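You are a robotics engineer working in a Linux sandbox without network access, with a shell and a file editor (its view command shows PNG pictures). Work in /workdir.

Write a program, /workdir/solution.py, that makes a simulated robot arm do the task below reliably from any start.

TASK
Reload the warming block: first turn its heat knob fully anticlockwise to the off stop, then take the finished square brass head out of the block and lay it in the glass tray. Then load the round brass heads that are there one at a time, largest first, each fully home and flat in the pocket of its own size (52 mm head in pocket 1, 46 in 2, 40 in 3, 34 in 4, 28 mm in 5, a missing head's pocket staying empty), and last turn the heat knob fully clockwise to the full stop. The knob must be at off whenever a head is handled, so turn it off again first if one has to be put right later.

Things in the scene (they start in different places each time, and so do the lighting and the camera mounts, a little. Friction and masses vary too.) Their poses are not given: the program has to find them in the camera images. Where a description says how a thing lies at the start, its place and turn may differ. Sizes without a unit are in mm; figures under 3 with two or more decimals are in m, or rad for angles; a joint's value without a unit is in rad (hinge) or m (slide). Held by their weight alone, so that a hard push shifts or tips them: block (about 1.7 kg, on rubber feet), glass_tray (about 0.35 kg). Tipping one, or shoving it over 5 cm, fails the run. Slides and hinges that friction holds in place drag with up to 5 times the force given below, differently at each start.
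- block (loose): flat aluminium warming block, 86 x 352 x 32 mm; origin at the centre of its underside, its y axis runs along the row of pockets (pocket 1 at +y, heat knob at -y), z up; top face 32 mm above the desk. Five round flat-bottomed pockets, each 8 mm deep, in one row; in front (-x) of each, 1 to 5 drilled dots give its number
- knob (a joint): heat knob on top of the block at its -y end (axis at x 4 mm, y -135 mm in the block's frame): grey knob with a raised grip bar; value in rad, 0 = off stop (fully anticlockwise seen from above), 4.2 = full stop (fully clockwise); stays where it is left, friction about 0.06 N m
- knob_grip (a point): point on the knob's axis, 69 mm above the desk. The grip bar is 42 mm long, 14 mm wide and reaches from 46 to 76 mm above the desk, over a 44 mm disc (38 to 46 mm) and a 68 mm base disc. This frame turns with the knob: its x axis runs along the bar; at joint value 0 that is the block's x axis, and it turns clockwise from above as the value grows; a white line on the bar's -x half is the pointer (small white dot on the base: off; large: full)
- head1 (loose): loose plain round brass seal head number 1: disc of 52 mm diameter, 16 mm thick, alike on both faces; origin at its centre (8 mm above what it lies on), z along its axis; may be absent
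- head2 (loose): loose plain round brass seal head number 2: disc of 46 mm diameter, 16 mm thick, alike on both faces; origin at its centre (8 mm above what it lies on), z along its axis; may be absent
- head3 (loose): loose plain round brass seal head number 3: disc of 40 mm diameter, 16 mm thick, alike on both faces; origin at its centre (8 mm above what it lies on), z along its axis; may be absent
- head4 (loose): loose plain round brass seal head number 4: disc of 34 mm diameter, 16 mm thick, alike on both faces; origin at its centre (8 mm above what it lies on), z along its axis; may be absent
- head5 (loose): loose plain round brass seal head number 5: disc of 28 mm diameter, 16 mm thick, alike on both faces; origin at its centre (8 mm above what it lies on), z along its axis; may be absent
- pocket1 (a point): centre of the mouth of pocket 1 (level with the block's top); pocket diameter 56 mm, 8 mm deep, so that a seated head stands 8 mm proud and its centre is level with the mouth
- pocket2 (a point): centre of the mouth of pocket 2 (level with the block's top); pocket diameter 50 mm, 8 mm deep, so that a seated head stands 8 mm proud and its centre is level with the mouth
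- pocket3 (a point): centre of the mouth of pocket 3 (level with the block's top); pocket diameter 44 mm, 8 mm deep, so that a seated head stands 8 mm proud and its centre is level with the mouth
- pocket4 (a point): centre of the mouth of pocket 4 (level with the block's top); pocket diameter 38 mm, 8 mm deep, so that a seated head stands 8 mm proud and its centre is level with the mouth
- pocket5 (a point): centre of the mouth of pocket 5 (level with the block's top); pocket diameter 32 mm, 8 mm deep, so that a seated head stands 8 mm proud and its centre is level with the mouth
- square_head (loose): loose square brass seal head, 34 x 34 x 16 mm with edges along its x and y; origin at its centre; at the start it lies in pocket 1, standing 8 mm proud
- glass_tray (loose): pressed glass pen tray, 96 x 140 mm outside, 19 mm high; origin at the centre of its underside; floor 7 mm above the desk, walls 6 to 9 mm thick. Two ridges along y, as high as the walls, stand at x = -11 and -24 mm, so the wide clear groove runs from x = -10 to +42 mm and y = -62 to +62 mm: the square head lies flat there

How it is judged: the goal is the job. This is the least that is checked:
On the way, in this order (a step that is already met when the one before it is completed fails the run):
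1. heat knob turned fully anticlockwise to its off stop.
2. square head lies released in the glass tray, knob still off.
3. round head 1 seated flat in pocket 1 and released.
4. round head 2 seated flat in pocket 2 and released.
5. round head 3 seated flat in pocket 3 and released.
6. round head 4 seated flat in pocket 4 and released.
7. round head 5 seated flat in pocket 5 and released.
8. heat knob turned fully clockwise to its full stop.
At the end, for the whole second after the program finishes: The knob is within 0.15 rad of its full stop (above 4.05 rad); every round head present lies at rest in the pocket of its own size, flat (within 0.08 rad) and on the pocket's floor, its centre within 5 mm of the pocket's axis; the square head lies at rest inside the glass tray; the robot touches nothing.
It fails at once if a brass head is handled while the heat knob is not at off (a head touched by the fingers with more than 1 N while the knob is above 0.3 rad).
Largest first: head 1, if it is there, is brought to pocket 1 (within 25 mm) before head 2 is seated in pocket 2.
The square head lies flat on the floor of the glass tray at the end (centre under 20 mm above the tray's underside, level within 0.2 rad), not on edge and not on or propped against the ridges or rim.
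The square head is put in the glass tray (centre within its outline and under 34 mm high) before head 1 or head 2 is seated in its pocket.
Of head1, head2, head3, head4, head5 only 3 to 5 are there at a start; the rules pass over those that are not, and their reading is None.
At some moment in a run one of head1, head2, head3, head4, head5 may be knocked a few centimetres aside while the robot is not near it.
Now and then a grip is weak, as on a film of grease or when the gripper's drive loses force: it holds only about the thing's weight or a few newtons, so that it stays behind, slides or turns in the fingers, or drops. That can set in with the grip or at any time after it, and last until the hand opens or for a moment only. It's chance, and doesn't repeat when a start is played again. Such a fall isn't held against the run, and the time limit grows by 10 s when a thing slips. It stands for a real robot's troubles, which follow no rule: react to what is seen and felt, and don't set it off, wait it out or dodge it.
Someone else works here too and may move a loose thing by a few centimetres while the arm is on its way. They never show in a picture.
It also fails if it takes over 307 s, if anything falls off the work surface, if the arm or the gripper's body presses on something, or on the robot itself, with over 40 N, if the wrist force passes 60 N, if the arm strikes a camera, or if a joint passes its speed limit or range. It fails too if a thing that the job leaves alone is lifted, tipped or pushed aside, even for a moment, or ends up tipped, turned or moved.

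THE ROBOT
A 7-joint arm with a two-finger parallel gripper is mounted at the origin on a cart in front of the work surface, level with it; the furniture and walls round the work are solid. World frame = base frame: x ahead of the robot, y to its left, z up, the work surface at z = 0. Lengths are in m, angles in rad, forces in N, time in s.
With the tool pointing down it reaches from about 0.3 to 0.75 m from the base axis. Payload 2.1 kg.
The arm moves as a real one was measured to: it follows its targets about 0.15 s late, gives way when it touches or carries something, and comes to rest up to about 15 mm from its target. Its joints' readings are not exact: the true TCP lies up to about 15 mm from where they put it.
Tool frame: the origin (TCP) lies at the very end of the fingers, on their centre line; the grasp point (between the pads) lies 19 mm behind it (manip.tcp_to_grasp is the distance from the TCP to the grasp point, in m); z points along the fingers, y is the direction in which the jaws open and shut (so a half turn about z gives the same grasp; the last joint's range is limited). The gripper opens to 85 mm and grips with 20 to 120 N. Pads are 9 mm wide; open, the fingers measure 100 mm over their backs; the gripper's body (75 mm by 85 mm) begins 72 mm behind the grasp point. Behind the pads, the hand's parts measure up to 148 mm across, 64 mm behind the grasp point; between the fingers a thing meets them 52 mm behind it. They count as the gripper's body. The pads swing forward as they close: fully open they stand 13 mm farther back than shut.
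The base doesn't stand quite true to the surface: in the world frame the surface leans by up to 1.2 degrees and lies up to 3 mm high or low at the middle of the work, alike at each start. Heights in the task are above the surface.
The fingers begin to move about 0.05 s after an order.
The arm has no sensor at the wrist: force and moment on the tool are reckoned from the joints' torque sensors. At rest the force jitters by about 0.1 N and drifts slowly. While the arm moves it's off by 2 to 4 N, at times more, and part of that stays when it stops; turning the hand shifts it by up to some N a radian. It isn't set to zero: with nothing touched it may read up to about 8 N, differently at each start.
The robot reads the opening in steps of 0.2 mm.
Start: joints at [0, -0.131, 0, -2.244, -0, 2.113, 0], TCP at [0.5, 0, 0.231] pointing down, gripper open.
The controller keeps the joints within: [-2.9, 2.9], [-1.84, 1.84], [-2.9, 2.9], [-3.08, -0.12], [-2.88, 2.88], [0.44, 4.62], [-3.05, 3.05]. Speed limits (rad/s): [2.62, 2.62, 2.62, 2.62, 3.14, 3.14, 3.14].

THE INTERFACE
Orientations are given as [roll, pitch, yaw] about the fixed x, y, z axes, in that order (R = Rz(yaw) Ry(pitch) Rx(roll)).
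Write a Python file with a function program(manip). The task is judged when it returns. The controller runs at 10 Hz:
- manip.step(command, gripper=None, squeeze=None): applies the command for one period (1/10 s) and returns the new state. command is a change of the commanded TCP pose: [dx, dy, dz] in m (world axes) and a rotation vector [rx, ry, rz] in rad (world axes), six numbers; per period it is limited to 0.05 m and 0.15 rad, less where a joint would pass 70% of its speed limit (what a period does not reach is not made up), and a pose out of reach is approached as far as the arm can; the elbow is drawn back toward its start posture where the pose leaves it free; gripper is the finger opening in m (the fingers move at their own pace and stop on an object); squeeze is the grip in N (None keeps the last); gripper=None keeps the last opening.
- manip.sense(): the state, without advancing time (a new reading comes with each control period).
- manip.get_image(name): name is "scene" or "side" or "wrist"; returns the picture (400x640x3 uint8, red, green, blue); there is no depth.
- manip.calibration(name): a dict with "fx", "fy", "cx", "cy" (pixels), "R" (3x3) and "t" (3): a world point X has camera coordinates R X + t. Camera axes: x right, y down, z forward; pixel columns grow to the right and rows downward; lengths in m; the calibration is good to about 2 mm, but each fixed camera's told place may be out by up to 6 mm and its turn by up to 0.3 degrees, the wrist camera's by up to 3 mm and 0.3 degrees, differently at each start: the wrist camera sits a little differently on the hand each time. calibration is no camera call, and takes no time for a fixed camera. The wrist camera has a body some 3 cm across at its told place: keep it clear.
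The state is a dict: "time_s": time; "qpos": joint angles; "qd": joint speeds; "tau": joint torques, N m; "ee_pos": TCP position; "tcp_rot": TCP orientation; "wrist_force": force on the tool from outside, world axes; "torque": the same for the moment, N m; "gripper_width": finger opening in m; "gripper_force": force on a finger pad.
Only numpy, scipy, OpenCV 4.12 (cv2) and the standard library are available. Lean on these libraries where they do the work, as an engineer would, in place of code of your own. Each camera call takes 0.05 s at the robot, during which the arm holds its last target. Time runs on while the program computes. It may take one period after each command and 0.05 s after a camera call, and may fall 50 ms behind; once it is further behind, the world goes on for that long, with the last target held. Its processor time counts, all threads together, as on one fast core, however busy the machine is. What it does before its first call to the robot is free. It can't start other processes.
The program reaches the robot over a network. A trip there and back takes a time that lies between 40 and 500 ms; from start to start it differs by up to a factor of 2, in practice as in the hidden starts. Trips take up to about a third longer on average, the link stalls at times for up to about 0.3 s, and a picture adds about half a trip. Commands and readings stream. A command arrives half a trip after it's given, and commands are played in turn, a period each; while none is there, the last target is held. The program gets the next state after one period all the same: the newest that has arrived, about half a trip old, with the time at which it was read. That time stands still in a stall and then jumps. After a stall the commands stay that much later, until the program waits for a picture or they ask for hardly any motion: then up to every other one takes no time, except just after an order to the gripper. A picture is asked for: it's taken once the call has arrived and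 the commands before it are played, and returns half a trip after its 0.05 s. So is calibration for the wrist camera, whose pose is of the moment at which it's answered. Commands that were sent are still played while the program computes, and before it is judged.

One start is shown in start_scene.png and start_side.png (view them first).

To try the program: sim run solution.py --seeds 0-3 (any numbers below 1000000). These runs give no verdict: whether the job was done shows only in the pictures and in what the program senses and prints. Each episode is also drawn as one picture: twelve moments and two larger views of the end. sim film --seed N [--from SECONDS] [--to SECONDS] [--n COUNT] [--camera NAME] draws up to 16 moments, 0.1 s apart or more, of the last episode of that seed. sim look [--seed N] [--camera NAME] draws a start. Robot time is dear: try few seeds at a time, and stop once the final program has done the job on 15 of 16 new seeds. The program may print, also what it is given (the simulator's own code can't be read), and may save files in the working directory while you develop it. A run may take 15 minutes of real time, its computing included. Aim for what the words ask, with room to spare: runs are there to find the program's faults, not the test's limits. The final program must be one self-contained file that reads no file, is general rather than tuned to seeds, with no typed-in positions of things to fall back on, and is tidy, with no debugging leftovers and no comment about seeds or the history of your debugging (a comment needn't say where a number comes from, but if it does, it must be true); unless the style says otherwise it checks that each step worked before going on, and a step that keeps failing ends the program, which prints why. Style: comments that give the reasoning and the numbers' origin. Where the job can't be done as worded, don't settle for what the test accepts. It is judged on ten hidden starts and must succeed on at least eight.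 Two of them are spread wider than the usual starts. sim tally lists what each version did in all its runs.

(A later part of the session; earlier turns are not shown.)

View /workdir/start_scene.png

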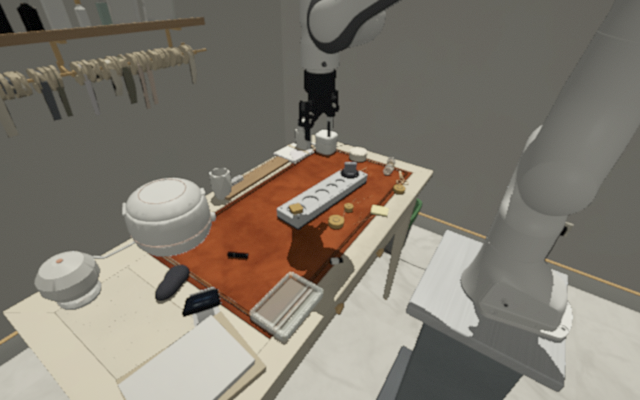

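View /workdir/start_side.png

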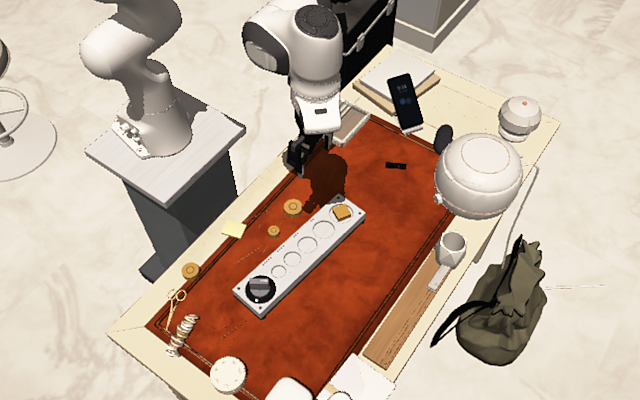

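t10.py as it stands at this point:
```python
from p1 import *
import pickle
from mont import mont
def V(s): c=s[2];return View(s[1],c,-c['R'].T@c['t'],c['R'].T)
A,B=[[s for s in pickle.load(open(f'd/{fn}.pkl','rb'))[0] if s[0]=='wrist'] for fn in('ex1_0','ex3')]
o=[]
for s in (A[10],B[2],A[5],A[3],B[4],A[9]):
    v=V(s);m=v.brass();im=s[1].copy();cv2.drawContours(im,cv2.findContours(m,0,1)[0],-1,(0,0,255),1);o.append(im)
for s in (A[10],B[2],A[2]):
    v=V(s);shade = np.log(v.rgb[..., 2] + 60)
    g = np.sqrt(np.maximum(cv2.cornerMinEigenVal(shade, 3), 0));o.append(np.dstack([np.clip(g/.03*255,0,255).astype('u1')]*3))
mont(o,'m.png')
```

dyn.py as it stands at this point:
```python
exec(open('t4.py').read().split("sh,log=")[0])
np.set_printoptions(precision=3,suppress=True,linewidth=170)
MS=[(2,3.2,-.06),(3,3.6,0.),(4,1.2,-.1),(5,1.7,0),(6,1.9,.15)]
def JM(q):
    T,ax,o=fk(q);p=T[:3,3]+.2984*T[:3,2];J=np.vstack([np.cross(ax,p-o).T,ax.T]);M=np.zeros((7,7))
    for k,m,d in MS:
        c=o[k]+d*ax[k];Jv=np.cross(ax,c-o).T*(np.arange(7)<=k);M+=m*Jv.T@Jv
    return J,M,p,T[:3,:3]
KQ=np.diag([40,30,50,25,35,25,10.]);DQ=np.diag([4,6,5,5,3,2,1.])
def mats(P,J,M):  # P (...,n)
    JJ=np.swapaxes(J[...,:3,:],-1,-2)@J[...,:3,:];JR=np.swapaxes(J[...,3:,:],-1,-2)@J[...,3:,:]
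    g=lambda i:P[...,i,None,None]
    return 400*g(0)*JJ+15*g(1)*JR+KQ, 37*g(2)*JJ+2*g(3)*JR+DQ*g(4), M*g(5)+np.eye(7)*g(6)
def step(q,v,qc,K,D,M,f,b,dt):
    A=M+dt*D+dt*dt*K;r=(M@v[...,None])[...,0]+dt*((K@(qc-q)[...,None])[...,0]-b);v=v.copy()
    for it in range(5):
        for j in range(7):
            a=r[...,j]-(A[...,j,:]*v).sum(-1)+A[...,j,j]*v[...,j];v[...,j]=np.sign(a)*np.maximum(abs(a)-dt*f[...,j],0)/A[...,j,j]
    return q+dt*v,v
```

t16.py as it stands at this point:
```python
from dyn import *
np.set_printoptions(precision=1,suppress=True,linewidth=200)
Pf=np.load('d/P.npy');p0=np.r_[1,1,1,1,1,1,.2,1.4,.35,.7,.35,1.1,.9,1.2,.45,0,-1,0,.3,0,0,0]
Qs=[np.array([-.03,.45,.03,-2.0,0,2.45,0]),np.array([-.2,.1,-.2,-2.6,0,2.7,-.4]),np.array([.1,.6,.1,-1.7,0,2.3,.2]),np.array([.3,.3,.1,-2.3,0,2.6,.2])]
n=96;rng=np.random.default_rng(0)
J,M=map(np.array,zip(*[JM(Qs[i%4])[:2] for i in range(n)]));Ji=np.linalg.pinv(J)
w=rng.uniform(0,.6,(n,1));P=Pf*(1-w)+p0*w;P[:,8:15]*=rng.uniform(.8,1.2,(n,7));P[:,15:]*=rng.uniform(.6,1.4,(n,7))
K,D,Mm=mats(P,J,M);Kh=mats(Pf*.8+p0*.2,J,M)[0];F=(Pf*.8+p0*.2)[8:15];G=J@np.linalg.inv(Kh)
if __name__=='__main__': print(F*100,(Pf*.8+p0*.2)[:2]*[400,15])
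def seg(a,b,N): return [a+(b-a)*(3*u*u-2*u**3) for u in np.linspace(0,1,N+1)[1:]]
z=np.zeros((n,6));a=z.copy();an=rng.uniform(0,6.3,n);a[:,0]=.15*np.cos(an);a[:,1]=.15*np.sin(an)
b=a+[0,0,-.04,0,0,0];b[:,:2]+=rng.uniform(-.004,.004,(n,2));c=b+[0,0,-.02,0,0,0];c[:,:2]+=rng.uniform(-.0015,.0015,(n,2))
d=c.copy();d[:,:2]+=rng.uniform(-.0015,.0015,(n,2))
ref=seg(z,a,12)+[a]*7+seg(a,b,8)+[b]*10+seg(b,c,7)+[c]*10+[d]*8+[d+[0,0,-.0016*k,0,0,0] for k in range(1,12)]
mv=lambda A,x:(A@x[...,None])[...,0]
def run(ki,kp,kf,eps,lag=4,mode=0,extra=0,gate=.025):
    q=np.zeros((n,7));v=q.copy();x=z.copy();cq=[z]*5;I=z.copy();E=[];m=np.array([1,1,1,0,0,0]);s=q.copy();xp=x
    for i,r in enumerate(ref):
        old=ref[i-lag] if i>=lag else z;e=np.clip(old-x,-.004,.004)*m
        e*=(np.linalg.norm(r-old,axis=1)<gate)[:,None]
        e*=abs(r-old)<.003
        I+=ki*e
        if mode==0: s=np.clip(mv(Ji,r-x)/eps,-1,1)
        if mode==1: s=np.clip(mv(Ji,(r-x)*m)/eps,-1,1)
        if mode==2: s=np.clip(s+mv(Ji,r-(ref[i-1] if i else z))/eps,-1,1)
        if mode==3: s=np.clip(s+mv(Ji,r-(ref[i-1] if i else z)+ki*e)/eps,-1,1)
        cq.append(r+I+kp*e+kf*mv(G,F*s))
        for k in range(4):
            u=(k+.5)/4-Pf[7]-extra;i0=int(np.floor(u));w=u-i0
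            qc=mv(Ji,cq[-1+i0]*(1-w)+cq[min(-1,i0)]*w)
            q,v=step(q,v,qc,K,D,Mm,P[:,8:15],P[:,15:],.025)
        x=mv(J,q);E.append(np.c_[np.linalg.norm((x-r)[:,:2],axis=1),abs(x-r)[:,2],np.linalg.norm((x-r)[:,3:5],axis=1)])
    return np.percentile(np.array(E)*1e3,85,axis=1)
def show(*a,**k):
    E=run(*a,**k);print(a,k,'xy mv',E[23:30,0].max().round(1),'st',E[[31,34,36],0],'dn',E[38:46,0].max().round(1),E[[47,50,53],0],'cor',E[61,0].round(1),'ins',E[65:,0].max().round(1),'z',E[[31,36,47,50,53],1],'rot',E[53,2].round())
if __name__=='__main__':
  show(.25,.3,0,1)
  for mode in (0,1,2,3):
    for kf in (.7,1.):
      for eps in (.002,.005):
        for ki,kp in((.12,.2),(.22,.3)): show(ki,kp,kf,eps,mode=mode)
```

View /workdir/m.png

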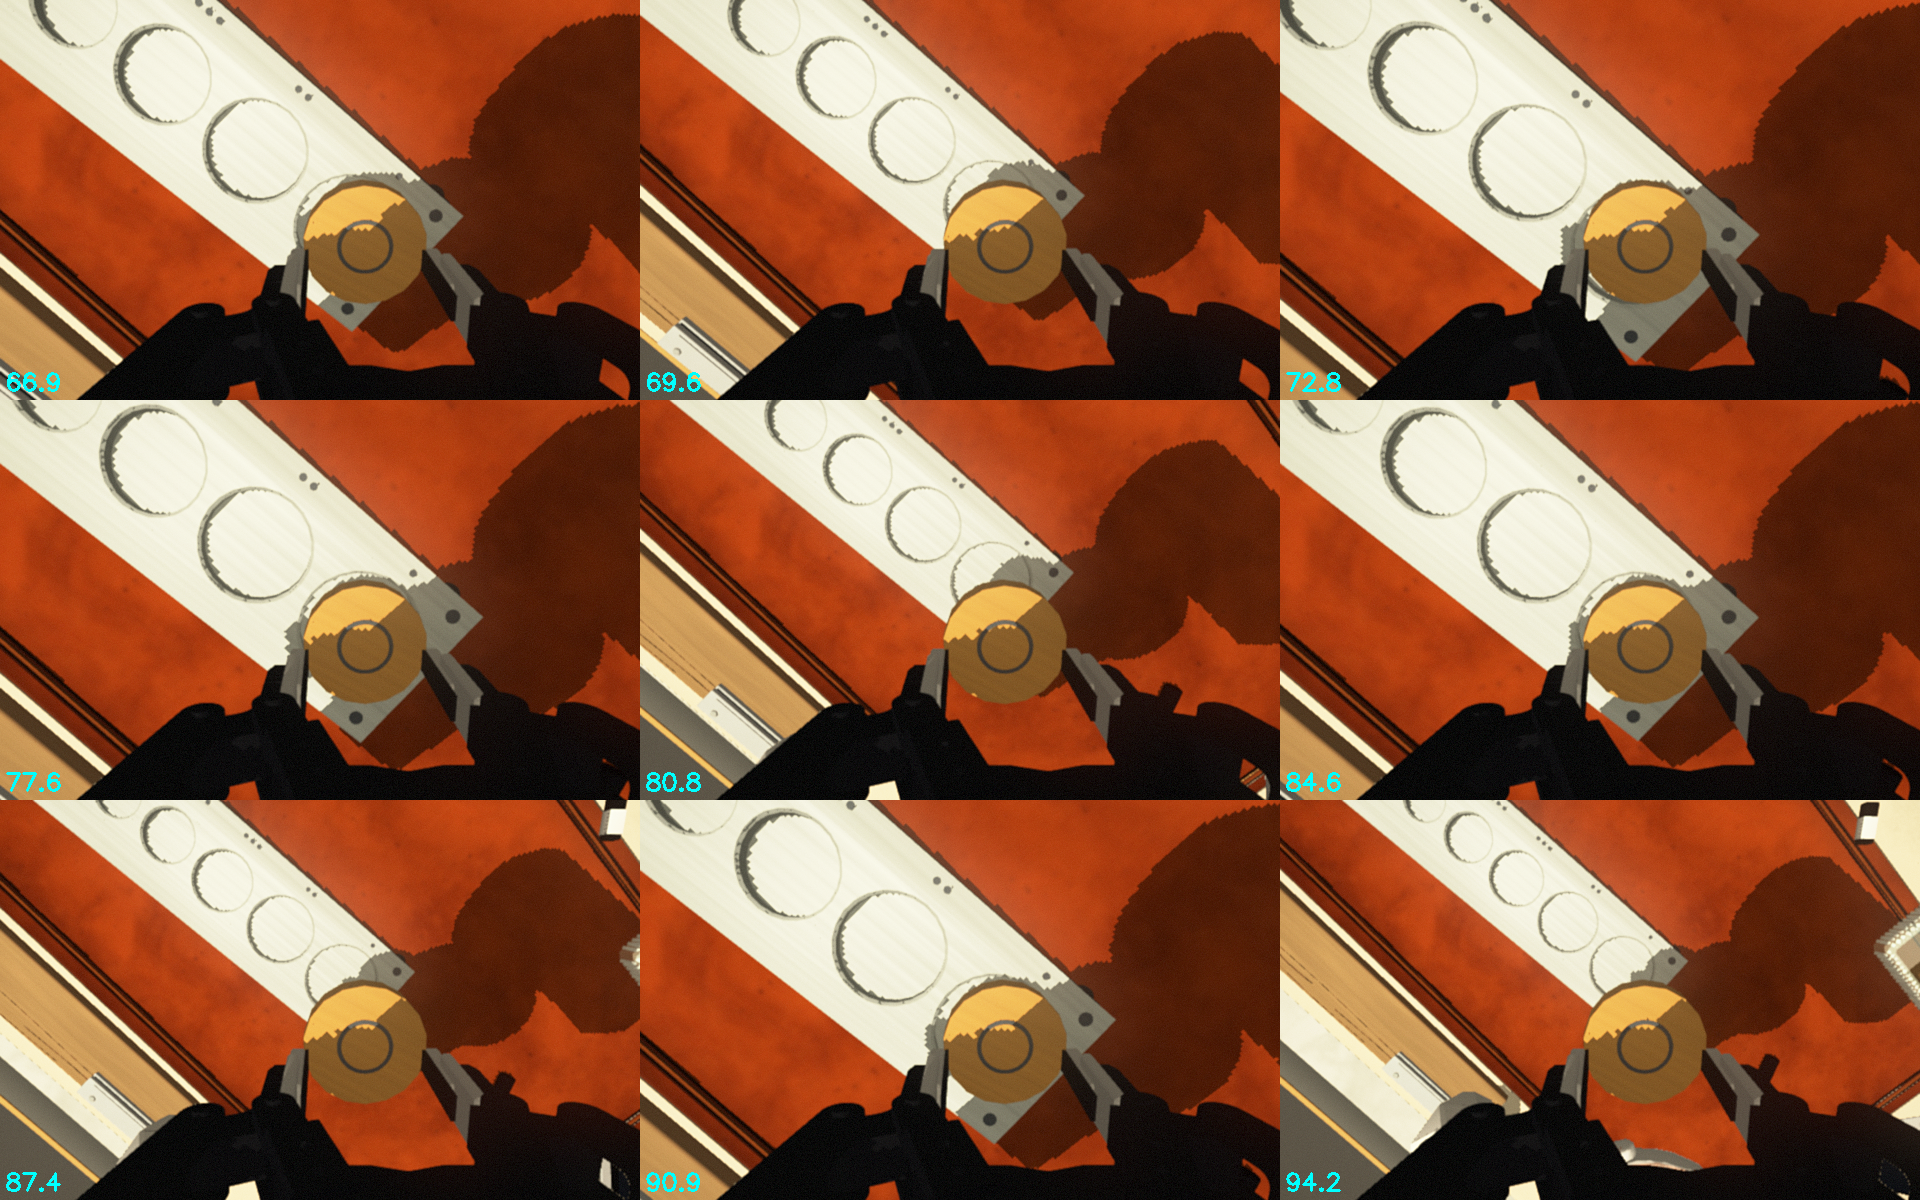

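```bash
cd /workdir; cat > t18.py <<'E'
from dyn import *
import glob,solution as so
from scipy.optimize import least_squares
from collections import deque
Dn=Rot.from_euler('x',np.pi)
L=pickle.load(open(glob.glob('d/r002*')[0],'rb'));T=L['ticks'];lev=Rot.from_rotvec([.0213,.0375,0])
C=[];S=[t[3] for t in T];A=so.Arm;good=[]
for i,(g,y,tr,s) in enumerate(T):
    R=lev.inv()*Rot.from_euler('z',y)*Dn;sp=T[max(i-1,0)][3];due=T[max(i-4,0)][0]
    st=(abs(g-due)<.003)&(np.linalg.norm(g-due)<.025);e=np.clip(due-sp['ee_pos'],-.004,.004)*st
    J=so.jacobian(sp['qpos'],sp['ee_pos']);fr=A.FRICTION*np.clip(dq(sp,g,R)/.003,-1,1)
    o=J@np.linalg.solve(J.T@A.TOOL_STIFFNESS@J+A.JOINT_STIFFNESS,fr)+np.r_[tr+.25*e,0,0,0]
    C.append((g+o[:3],Rot.from_rotvec(o[3:])*R));s['ok']=np.allclose(tr-T[max(i-1,0)][2],.18*e,atol=1e-6) and s['gripper_force']<3 and s['wrist_force'][2]<2.5
sets=[(C,S,130,lambda s:s['ok'])]
L=pickle.load(open(glob.glob('d/r001*')[0],'rb'));T=L['ticks'];lev=Rot.from_rotvec([.0226,.0355,0]);C=[];S=[t[3] for t in T]
for i,(g,y,tr,s) in enumerate(T):
    C.append((g+tr[:3]+(tr-T[i-1][2])[:3]/.25*.3*(i>4),lev.inv()*Rot.from_euler('z',y)*Dn))
sets+=[(C,S,140,lambda s:s['gripper_width']>.055)]
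for fn in('ex2',):
    lg=pickle.load(open(f'd/{fn}.pkl','rb'))[1];sets.append(([(l[0][:3],Rot.from_rotvec(l[0][3:])*Dn) for l in lg],[l[1] for l in lg],5,lambda s:s['wrist_force'][2]<4))
N=12;segs=[];src=[]
for n,(C,S,i,ok) in enumerate(sets):
    while i<len(S)-N-1:
        t=[S[k]['time_s'] for k in range(i-3,i+N+1)]
        if np.abs(np.diff(t)-.1).max()>.035 or not all(map(ok,S[i-2:i+N])) or max(abs(s['qd']).max() for s in S[i:i+N])>.4: i+=1;continue
        qc=[S[k]['qpos']+dq(S[k],*C[k]) for k in range(i-3,i+N)]
        segs.append((qc,[s['qpos'] for s in S[i:i+N+1]],S[i]['qd'],*JM(S[i+N//2]['qpos'])[:2]));i+=N//3;src.append(n)
QC,Q,V0,J,M=map(np.array,zip(*segs));src=np.array(src);print(np.bincount(src))
def res(P):
    P=P[:,None];K,D,Mm=mats(P,J,M);q=np.tile(Q[:,0],(len(P),1,1));v=np.tile(V0,(len(P),1,1));R=[]
    for k in range(N):
        for s in range(5):
            u=np.clip(3+k+(s+.5)/5-P[...,7],0,N+2-1e-6)[:,0];i=u.astype(int);w=(u-i)[:,None,None]
            qc=np.swapaxes(QC[:,i],0,1)*(1-w)+np.swapaxes(QC[:,i+1],0,1)*w
            q,v=step(q,v,qc,K,D,Mm,P[...,8:15],P[...,15:22],.02)
        R.append((J@(q-Q[:,k+1])[...,None])[...,0]*[1e3,1e3,1e3,200,200,100])
    return np.stack(R,2)
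Pf=np.load('d/P.npy');p0=np.r_[1,1,1,1,1,1,.2,1.2,.35,.7,.35,1.1,.9,1.2,.45,0,-1,0,.3,0,0,0]
def jac(p):
    R=res(np.vstack([p+np.eye(22)*.03,p-np.eye(22)*.03])).reshape(44,-1);return np.vstack([((R[:22]-R[22:])/.06).T,np.eye(22)*5])
rms=lambda p:[np.sqrt((res(p[None])[0,src==k]**2).mean((0,1))).round(2) for k in range(3)]
print(rms(p0),rms(Pf))
for st in (p0,Pf):
  r=least_squares(lambda p:np.r_[res(p[None]).ravel(),(p-p0)*5],st,jac,loss='soft_l1',max_nfev=30);p=r.x
  print(r.cost,p[:8],p[8:15],p[15:],'\n',rms(p));np.save('d/P2.npy',p)
E
time python3 t18.py
```

```text
[102  26  59]
[array([2.71, 1.7 , 2.62, 0.69, 0.89, 0.39]), array([2.47, 1.71, 2.61, 0.66, 1.04, 0.53]), array([1.09, 0.17, 0.92, 0.01, 0.43, 0.03])] [array([1.44, 1.41, 2.13, 0.79, 0.63, 0.61]), array([1.03, 1.03, 2.4 , 0.53, 0.45, 0.32]), array([0.71, 0.14, 0.58, 0.02, 0.2 , 0.03])]
3279.92675994593 [ 0.491 -0.06   0.064 -0.08   1.065  0.587  0.143  1.316] [0.311 0.45  0.623 0.548 0.677 1.031 0.255] [ 0.106 -0.547 -0.101  0.088 -0.002 -0.186  0.011] 
 [array([1.14, 1.24, 1.78, 0.67, 0.61, 0.5 ]), array([0.93, 1.06, 2.5 , 0.48, 0.54, 0.35]), array([0.85, 0.4 , 0.72, 0.04, 0.32, 0.07])]
3279.5750351682245 [ 0.485 -0.058  0.063 -0.067  1.072  0.583  0.148  1.306] [0.308 0.447 0.606 0.543 0.676 1.027 0.255] [ 0.108 -0.544 -0.108  0.084 -0.002 -0.185  0.012] 
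 [array([1.14, 1.24, 1.78, 0.67, 0.61, 0.5 ]), array([0.93, 1.06, 2.5 , 0.48, 0.53, 0.35]), array([0.86, 0.39, 0.72, 0.04, 0.32, 0.07])]

real	0m33.169s
user	0m45.580s
sys	0m0.295s
```

```bash
cd /workdir; sed -i 's/    return 400\*g(0)\*JJ+15\*g(1)\*JR+KQ, 37\*g(2)\*JJ+2\*g(3)\*JR+DQ\*g(4)/    kq,dd=(P[...,22:29,None],P[...,29:36,None]) if P.shape[-1]>22 else (1,1)\n    return 400*g(0)*JJ+15*g(1)*JR+KQ*kq, 37*g(2)*JJ+2*g(3)*JR+DQ*g(4)*dd/' dyn.py
python3 - <<'E'
s=open('t18.py').read();s=s[:s.index("Pf=np.load")]+'''
p0=np.r_[np.load('d/P2.npy'),np.ones(14)];p0[1]=p0[3]=.05;n=36
def jac(p):
    R=res(np.vstack([p+np.eye(n)*.03,p-np.eye(n)*.03])).reshape(2*n,-1);return np.vstack([((R[:n]-R[n:])/.06).T,np.eye(n)*3])
rms=lambda p:[np.median(abs(res(p[None])[0,src==k]),(0,1)).round(2) for k in range(3)]
print(rms(p0))
r=least_squares(lambda p:np.r_[res(p[None]).ravel(),(p-p0)*3],p0,jac,loss='soft_l1',f_scale=.5,max_nfev=30,bounds=(np.r_[[0]*15,[-9]*7,[.1]*14],9));p=r.x
print(r.cost,p[:8],p[8:15],p[15:22],p[22:29]*np.diag(KQ),p[29:]*np.diag(DQ)*p[4],'\\n',rms(p));np.save('d/P3.npy',p)
'''
open('t19.py','w').write(s)
E
time python3 t19.py
```

```text
[102  26  59]
[array([0.78, 0.65, 0.81, 0.25, 0.37, 0.18]), array([0.61, 0.63, 0.65, 0.14, 0.28, 0.29]), array([0.6 , 0.  , 0.49, 0.  , 0.23, 0.  ])]
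2142.445900451904 [0.407 0.    0.066 0.034 1.096 0.465 0.179 1.285] [0.19  0.366 0.35  0.55  0.862 0.949 0.376] [ 0.046 -0.459 -0.023  0.047 -0.017 -0.166  0.013] [16.171 23.589 16.961 24.435 43.297 24.055 13.665] [3.405 5.144 5.782 2.961 3.32  2.356 1.336] 
 [array([0.76, 0.69, 0.75, 0.25, 0.4 , 0.16]), array([0.55, 0.62, 0.67, 0.2 , 0.35, 0.13]), array([0.27, 0.  , 0.25, 0.  , 0.12, 0.  ])]

real	0m52.912s
user	1m10.323s
sys	0m0.398s
```

```bash
cd /workdir; python3 - <<'E'
s=open('t16.py').read()
s=s.replace("w=rng.uniform(0,.6,(n,1));P=Pf*(1-w)+p0*w;P[:,8:15]*=rng.uniform(.8,1.2,(n,7));P[:,15:]*=rng.uniform(.6,1.4,(n,7))","P3=np.load('d/P3.npy');w=rng.uniform(-.3,.7,(n,1));P=P3*(1-w)+np.r_[np.load('d/P2.npy'),np.ones(14)]*w;P[:,[1,3]]=0;P[:,8:15]*=rng.uniform(.75,1.25,(n,7));P[:,15:22]*=rng.uniform(.6,1.4,(n,7))")
s=s.replace("Kh=mats(Pf*.8+p0*.2,J,M)[0];F=(Pf*.8+p0*.2)[8:15]","Kh=mats(P3 if not __import__('os').environ.get('OLD') else Pf*.8+p0*.2,J,M)[0];F=(P3 if not __import__('os').environ.get('OLD') else Pf*.8+p0*.2)[8:15]").replace("P[:,15:],.025","P[:,15:22],.025").replace("-Pf[7]-extra","-1.3-extra")
s=s.replace("        cq.append(r+I","        if mode==4: s=np.clip(s*dec+mv(Ji,r-(ref[i-1] if i else z))/eps,-1,1)\n        cq.append(r+I").replace("gate=.025)","gate=.025,dec=1)")
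open('t16.py','w').write(s)
E
OLD=1 python3 -c "
from t16 import *
show(.18,.25,.9,.003)"
python3 -c "
from t16 import *
show(.25,.3,0,.003)
for ex in (0,1.5):
  for m,a in [(0,(.18,.25,.6,.006)),(0,(.18,.0,.7,.008)),(2,(.18,.25,.6,.002)),(2,(.18,.25,.8,.002)),(2,(.18,.25,1,.002)),(2,(.25,.3,.8,.002)),(2,(.18,.25,.8,.005)),(2,(.12,.25,.8,.003)),(2,(.2,.5,.8,.003)),(2,(.2,0,.8,.003)),(3,(.12,.25,.8,.003)),(3,(.15,.3,.8,.005))]: show(*a,extra=ex,mode=m)
  for d in (.9,.7): show(.18,.25,.9,.001,extra=ex,mode=4,dec=d)
"
```

```text
(0.18, 0.25, 0.9, 0.003) {} xy mv 3.8 st [1.6 1.3 1.1] dn 1.8 [0.9 0.9 0.8] cor 0.9 ins 1.0 z [1.  0.7 0.8 0.8 0.6] rot 6.0
(0.25, 0.3, 0, 0.003) {} xy mv 11.1 st [3.6 1.9 1. ] dn 1.7 [1.4 1.4 1.4] cor 1.9 ins 0.8 z [4.3 0.9 0.7 0.7 0.6] rot 24.0
(0.18, 0.25, 0.6, 0.006) {'extra': 0, 'mode': 0} xy mv 5.4 st [1.6 1.3 1.2] dn 2.0 [0.8 0.7 0.7] cor 1.3 ins 0.9 z [1.1 1.  1.2 1.3 1.3] rot 11.0
(0.18, 0.0, 0.7, 0.008) {'extra': 0, 'mode': 0} xy mv 4.5 st [2.  1.4 1. ] dn 1.8 [0.8 0.7 0.7] cor 1.4 ins 1.0 z [1.2 0.9 1.3 1.4 1.4] rot 10.0
(0.18, 0.25, 0.6, 0.002) {'extra': 0, 'mode': 2} xy mv 5.8 st [2.1 1.8 1.5] dn 1.6 [1.3 1.3 1.1] cor 1.4 ins 0.8 z [2.  1.1 1.8 1.7 1.1] rot 12.0
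(0.18, 0.25, 0.8, 0.002) {'extra': 0, 'mode': 2} xy mv 4.5 st [2.2 1.9 1.7] dn 1.7 [1.5 1.4 1.3] cor 1.3 ins 0.9 z [2.3 1.6 2.1 1.9 1.3] rot 8.0
(0.18, 0.25, 1, 0.002) {'extra': 0, 'mode': 2} xy mv 3.9 st [2.4 2.2 2.2] dn 2.1 [1.9 1.7 1.5] cor 1.7 ins 1.1 z [3.3 1.8 2.2 2.  1.2] rot 7.0
(0.25, 0.3, 0.8, 0.002) {'extra': 0, 'mode': 2} xy mv 4.9 st [2.1 2.  1.9] dn 1.9 [1.5 1.4 1.3] cor 1.1 ins 0.8 z [2.7 0.9 2.5 1.5 0.7] rot 8.0
(0.18, 0.25, 0.8, 0.005) {'extra': 0, 'mode': 2} xy mv 4.3 st [2.  1.7 1.6] dn 1.7 [1.1 1.  0.9] cor 1.2 ins 0.6 z [2.3 1.5 2.2 1.9 1.3] rot 9.0
(0.12, 0.25, 0.8, 0.003) {'extra': 0, 'mode': 2} xy mv 4.0 st [2.  1.7 1.5] dn 1.9 [1.1 1.  1. ] cor 1.1 ins 0.8 z [3.1 2.4 1.2 1.2 1.1] rot 9.0
(0.2, 0.5, 0.8, 0.003) {'extra': 0, 'mode': 2} xy mv 4.2 st [1.8 1.8 1.7] dn 1.8 [1.3 1.1 1. ] cor 1.0 ins 0.6 z [2.4 1.3 2.  1.5 0.8] rot 9.0
(0.2, 0, 0.8, 0.003) {'extra': 0, 'mode': 2} xy mv 4.9 st [2.7 1.9 1.7] dn 1.6 [1.7 1.6 1.5] cor 1.4 ins 0.9 z [2.1 1.3 2.2 2.2 1.4] rot 8.0
(0.12, 0.25, 0.8, 0.003) {'extra': 0, 'mode': 3} xy mv 4.0 st [2.2 1.9 1.7] dn 1.8 [1.3 1.  0.9] cor 0.9 ins 0.8 z [2.6 1.2 0.9 1.  0.8] rot 8.0
(0.15, 0.3, 0.8, 0.005) {'extra': 0, 'mode': 3} xy mv 4.3 st [2.  1.9 1.6] dn 1.8 [1.4 0.9 0.7] cor 1.0 ins 0.6 z [2.5 1.  1.  1.1 0.9] rot 9.0
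(0.18, 0.25, 0.9, 0.001) {'extra': 0, 'mode': 4, 'dec': 0.9} xy mv 4.4 st [1.8 1.4 1.3] dn 1.8 [1.8 1.4 1.2] cor 1.8 ins 1.3 z [2.6 1.2 1.6 1.9 1.7] rot 7.0
(0.18, 0.25, 0.9, 0.001) {'extra': 0, 'mode': 4, 'dec': 0.7} xy mv 4.4 st [1.4 1.3 1.2] dn 1.6 [1.3 1.1 1. ] cor 1.8 ins 1.4 z [2.  1.3 1.3 1.4 1.3] rot 8.0
(0.18, 0.25, 0.6, 0.006) {'extra': 1.5, 'mode': 0} xy mv 5.7 st [2.2 1.9 1.6] dn 2.0 [1.5 1.3 1.1] cor 1.6 ins 1.0 z [1.8 1.4 1.3 1.3 1.1] rot 12.0
(0.18, 0.0, 0.7, 0.008) {'extra': 1.5, 'mode': 0} xy mv 5.1 st [2.5 1.6 1.5] dn 2.0 [1.3 1.2 1. ] cor 1.6 ins 1.2 z [2.2 1.5 1.3 1.4 1.4] rot 10.0
(0.18, 0.25, 0.6, 0.002) {'extra': 1.5, 'mode': 2} xy mv 5.8 st [2.9 2.4 2.1] dn 1.9 [1.6 1.8 1.6] cor 1.7 ins 1.1 z [2.2 1.2 1.4 1.6 1.1] rot 12.0
(0.18, 0.25, 0.8, 0.002) {'extra': 1.5, 'mode': 2} xy mv 4.9 st [3.1 3.  2.7] dn 2.7 [2.4 2.4 2. ] cor 1.7 ins 1.2 z [3.2 1.8 2.1 2.  1.3] rot 8.0
(0.18, 0.25, 1, 0.002) {'extra': 1.5, 'mode': 2} xy mv 4.6 st [3.2 3.1 3. ] dn 3.5 [3.2 3.  2.6] cor 2.3 ins 2.1 z [3.9 2.4 2.4 2.2 1.3] rot 7.0
(0.25, 0.3, 0.8, 0.002) {'extra': 1.5, 'mode': 2} xy mv 5.3 st [3.5 3.3 3.2] dn 3.4 [3.  2.2 1.7] cor 1.9 ins 1.5 z [2.5 1.2 3.1 2.  1.1] rot 8.0
(0.18, 0.25, 0.8, 0.005) {'extra': 1.5, 'mode': 2} xy mv 4.8 st [2.7 2.6 2.6] dn 2.6 [1.5 1.5 1.3] cor 1.3 ins 1.0 z [3.2 1.9 2.2 2.1 1.3] rot 9.0
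(0.12, 0.25, 0.8, 0.003) {'extra': 1.5, 'mode': 2} xy mv 4.3 st [2.7 2.5 2.4] dn 2.6 [1.6 1.5 1.4] cor 1.3 ins 1.1 z [3.8 2.8 0.9 1.  1. ] rot 9.0
(0.2, 0.5, 0.8, 0.003) {'extra': 1.5, 'mode': 2} xy mv 4.7 st [3.3 3.4 3.4] dn 2.9 [2.3 2.  1.5] cor 1.3 ins 0.9 z [3.  1.4 2.3 1.5 0.8] rot 8.0
(0.2, 0, 0.8, 0.003) {'extra': 1.5, 'mode': 2} xy mv 5.4 st [3.7 2.9 2.6] dn 2.4 [1.9 2.2 1.9] cor 1.7 ins 1.2 z [3.  1.9 2.1 2.4 1.5] rot 8.0
(0.12, 0.25, 0.8, 0.003) {'extra': 1.5, 'mode': 3} xy mv 4.6 st [2.1 3.  2.7] dn 2.4 [2.4 1.8 1.8] cor 1.1 ins 1.0 z [3.1 1.3 1.3 1.2 1.2] rot 8.0
(0.15, 0.3, 0.8, 0.005) {'extra': 1.5, 'mode': 3} xy mv 4.8 st [2.5 3.6 3. ] dn 2.8 [2.7 2.2 1.9] cor 1.2 ins 1.2 z [2.9 1.1 1.4 1.8 1.3] rot 8.0
(0.18, 0.25, 0.9, 0.001) {'extra': 1.5, 'mode': 4, 'dec': 0.9} xy mv 4.8 st [3.2 2.1 2.1] dn 2.9 [2.7 2.  1.5] cor 2.6 ins 1.8 z [3.5 1.5 1.7 1.9 1.8] rot 7.0
(0.18, 0.25, 0.9, 0.001) {'extra': 1.5, 'mode': 4, 'dec': 0.7} xy mv 4.5 st [3.  1.8 1.9] dn 2.3 [2.  1.6 1.3] cor 2.2 ins 1.6 z [3.1 1.6 1.5 1.6 1.8] rot 9.0
```

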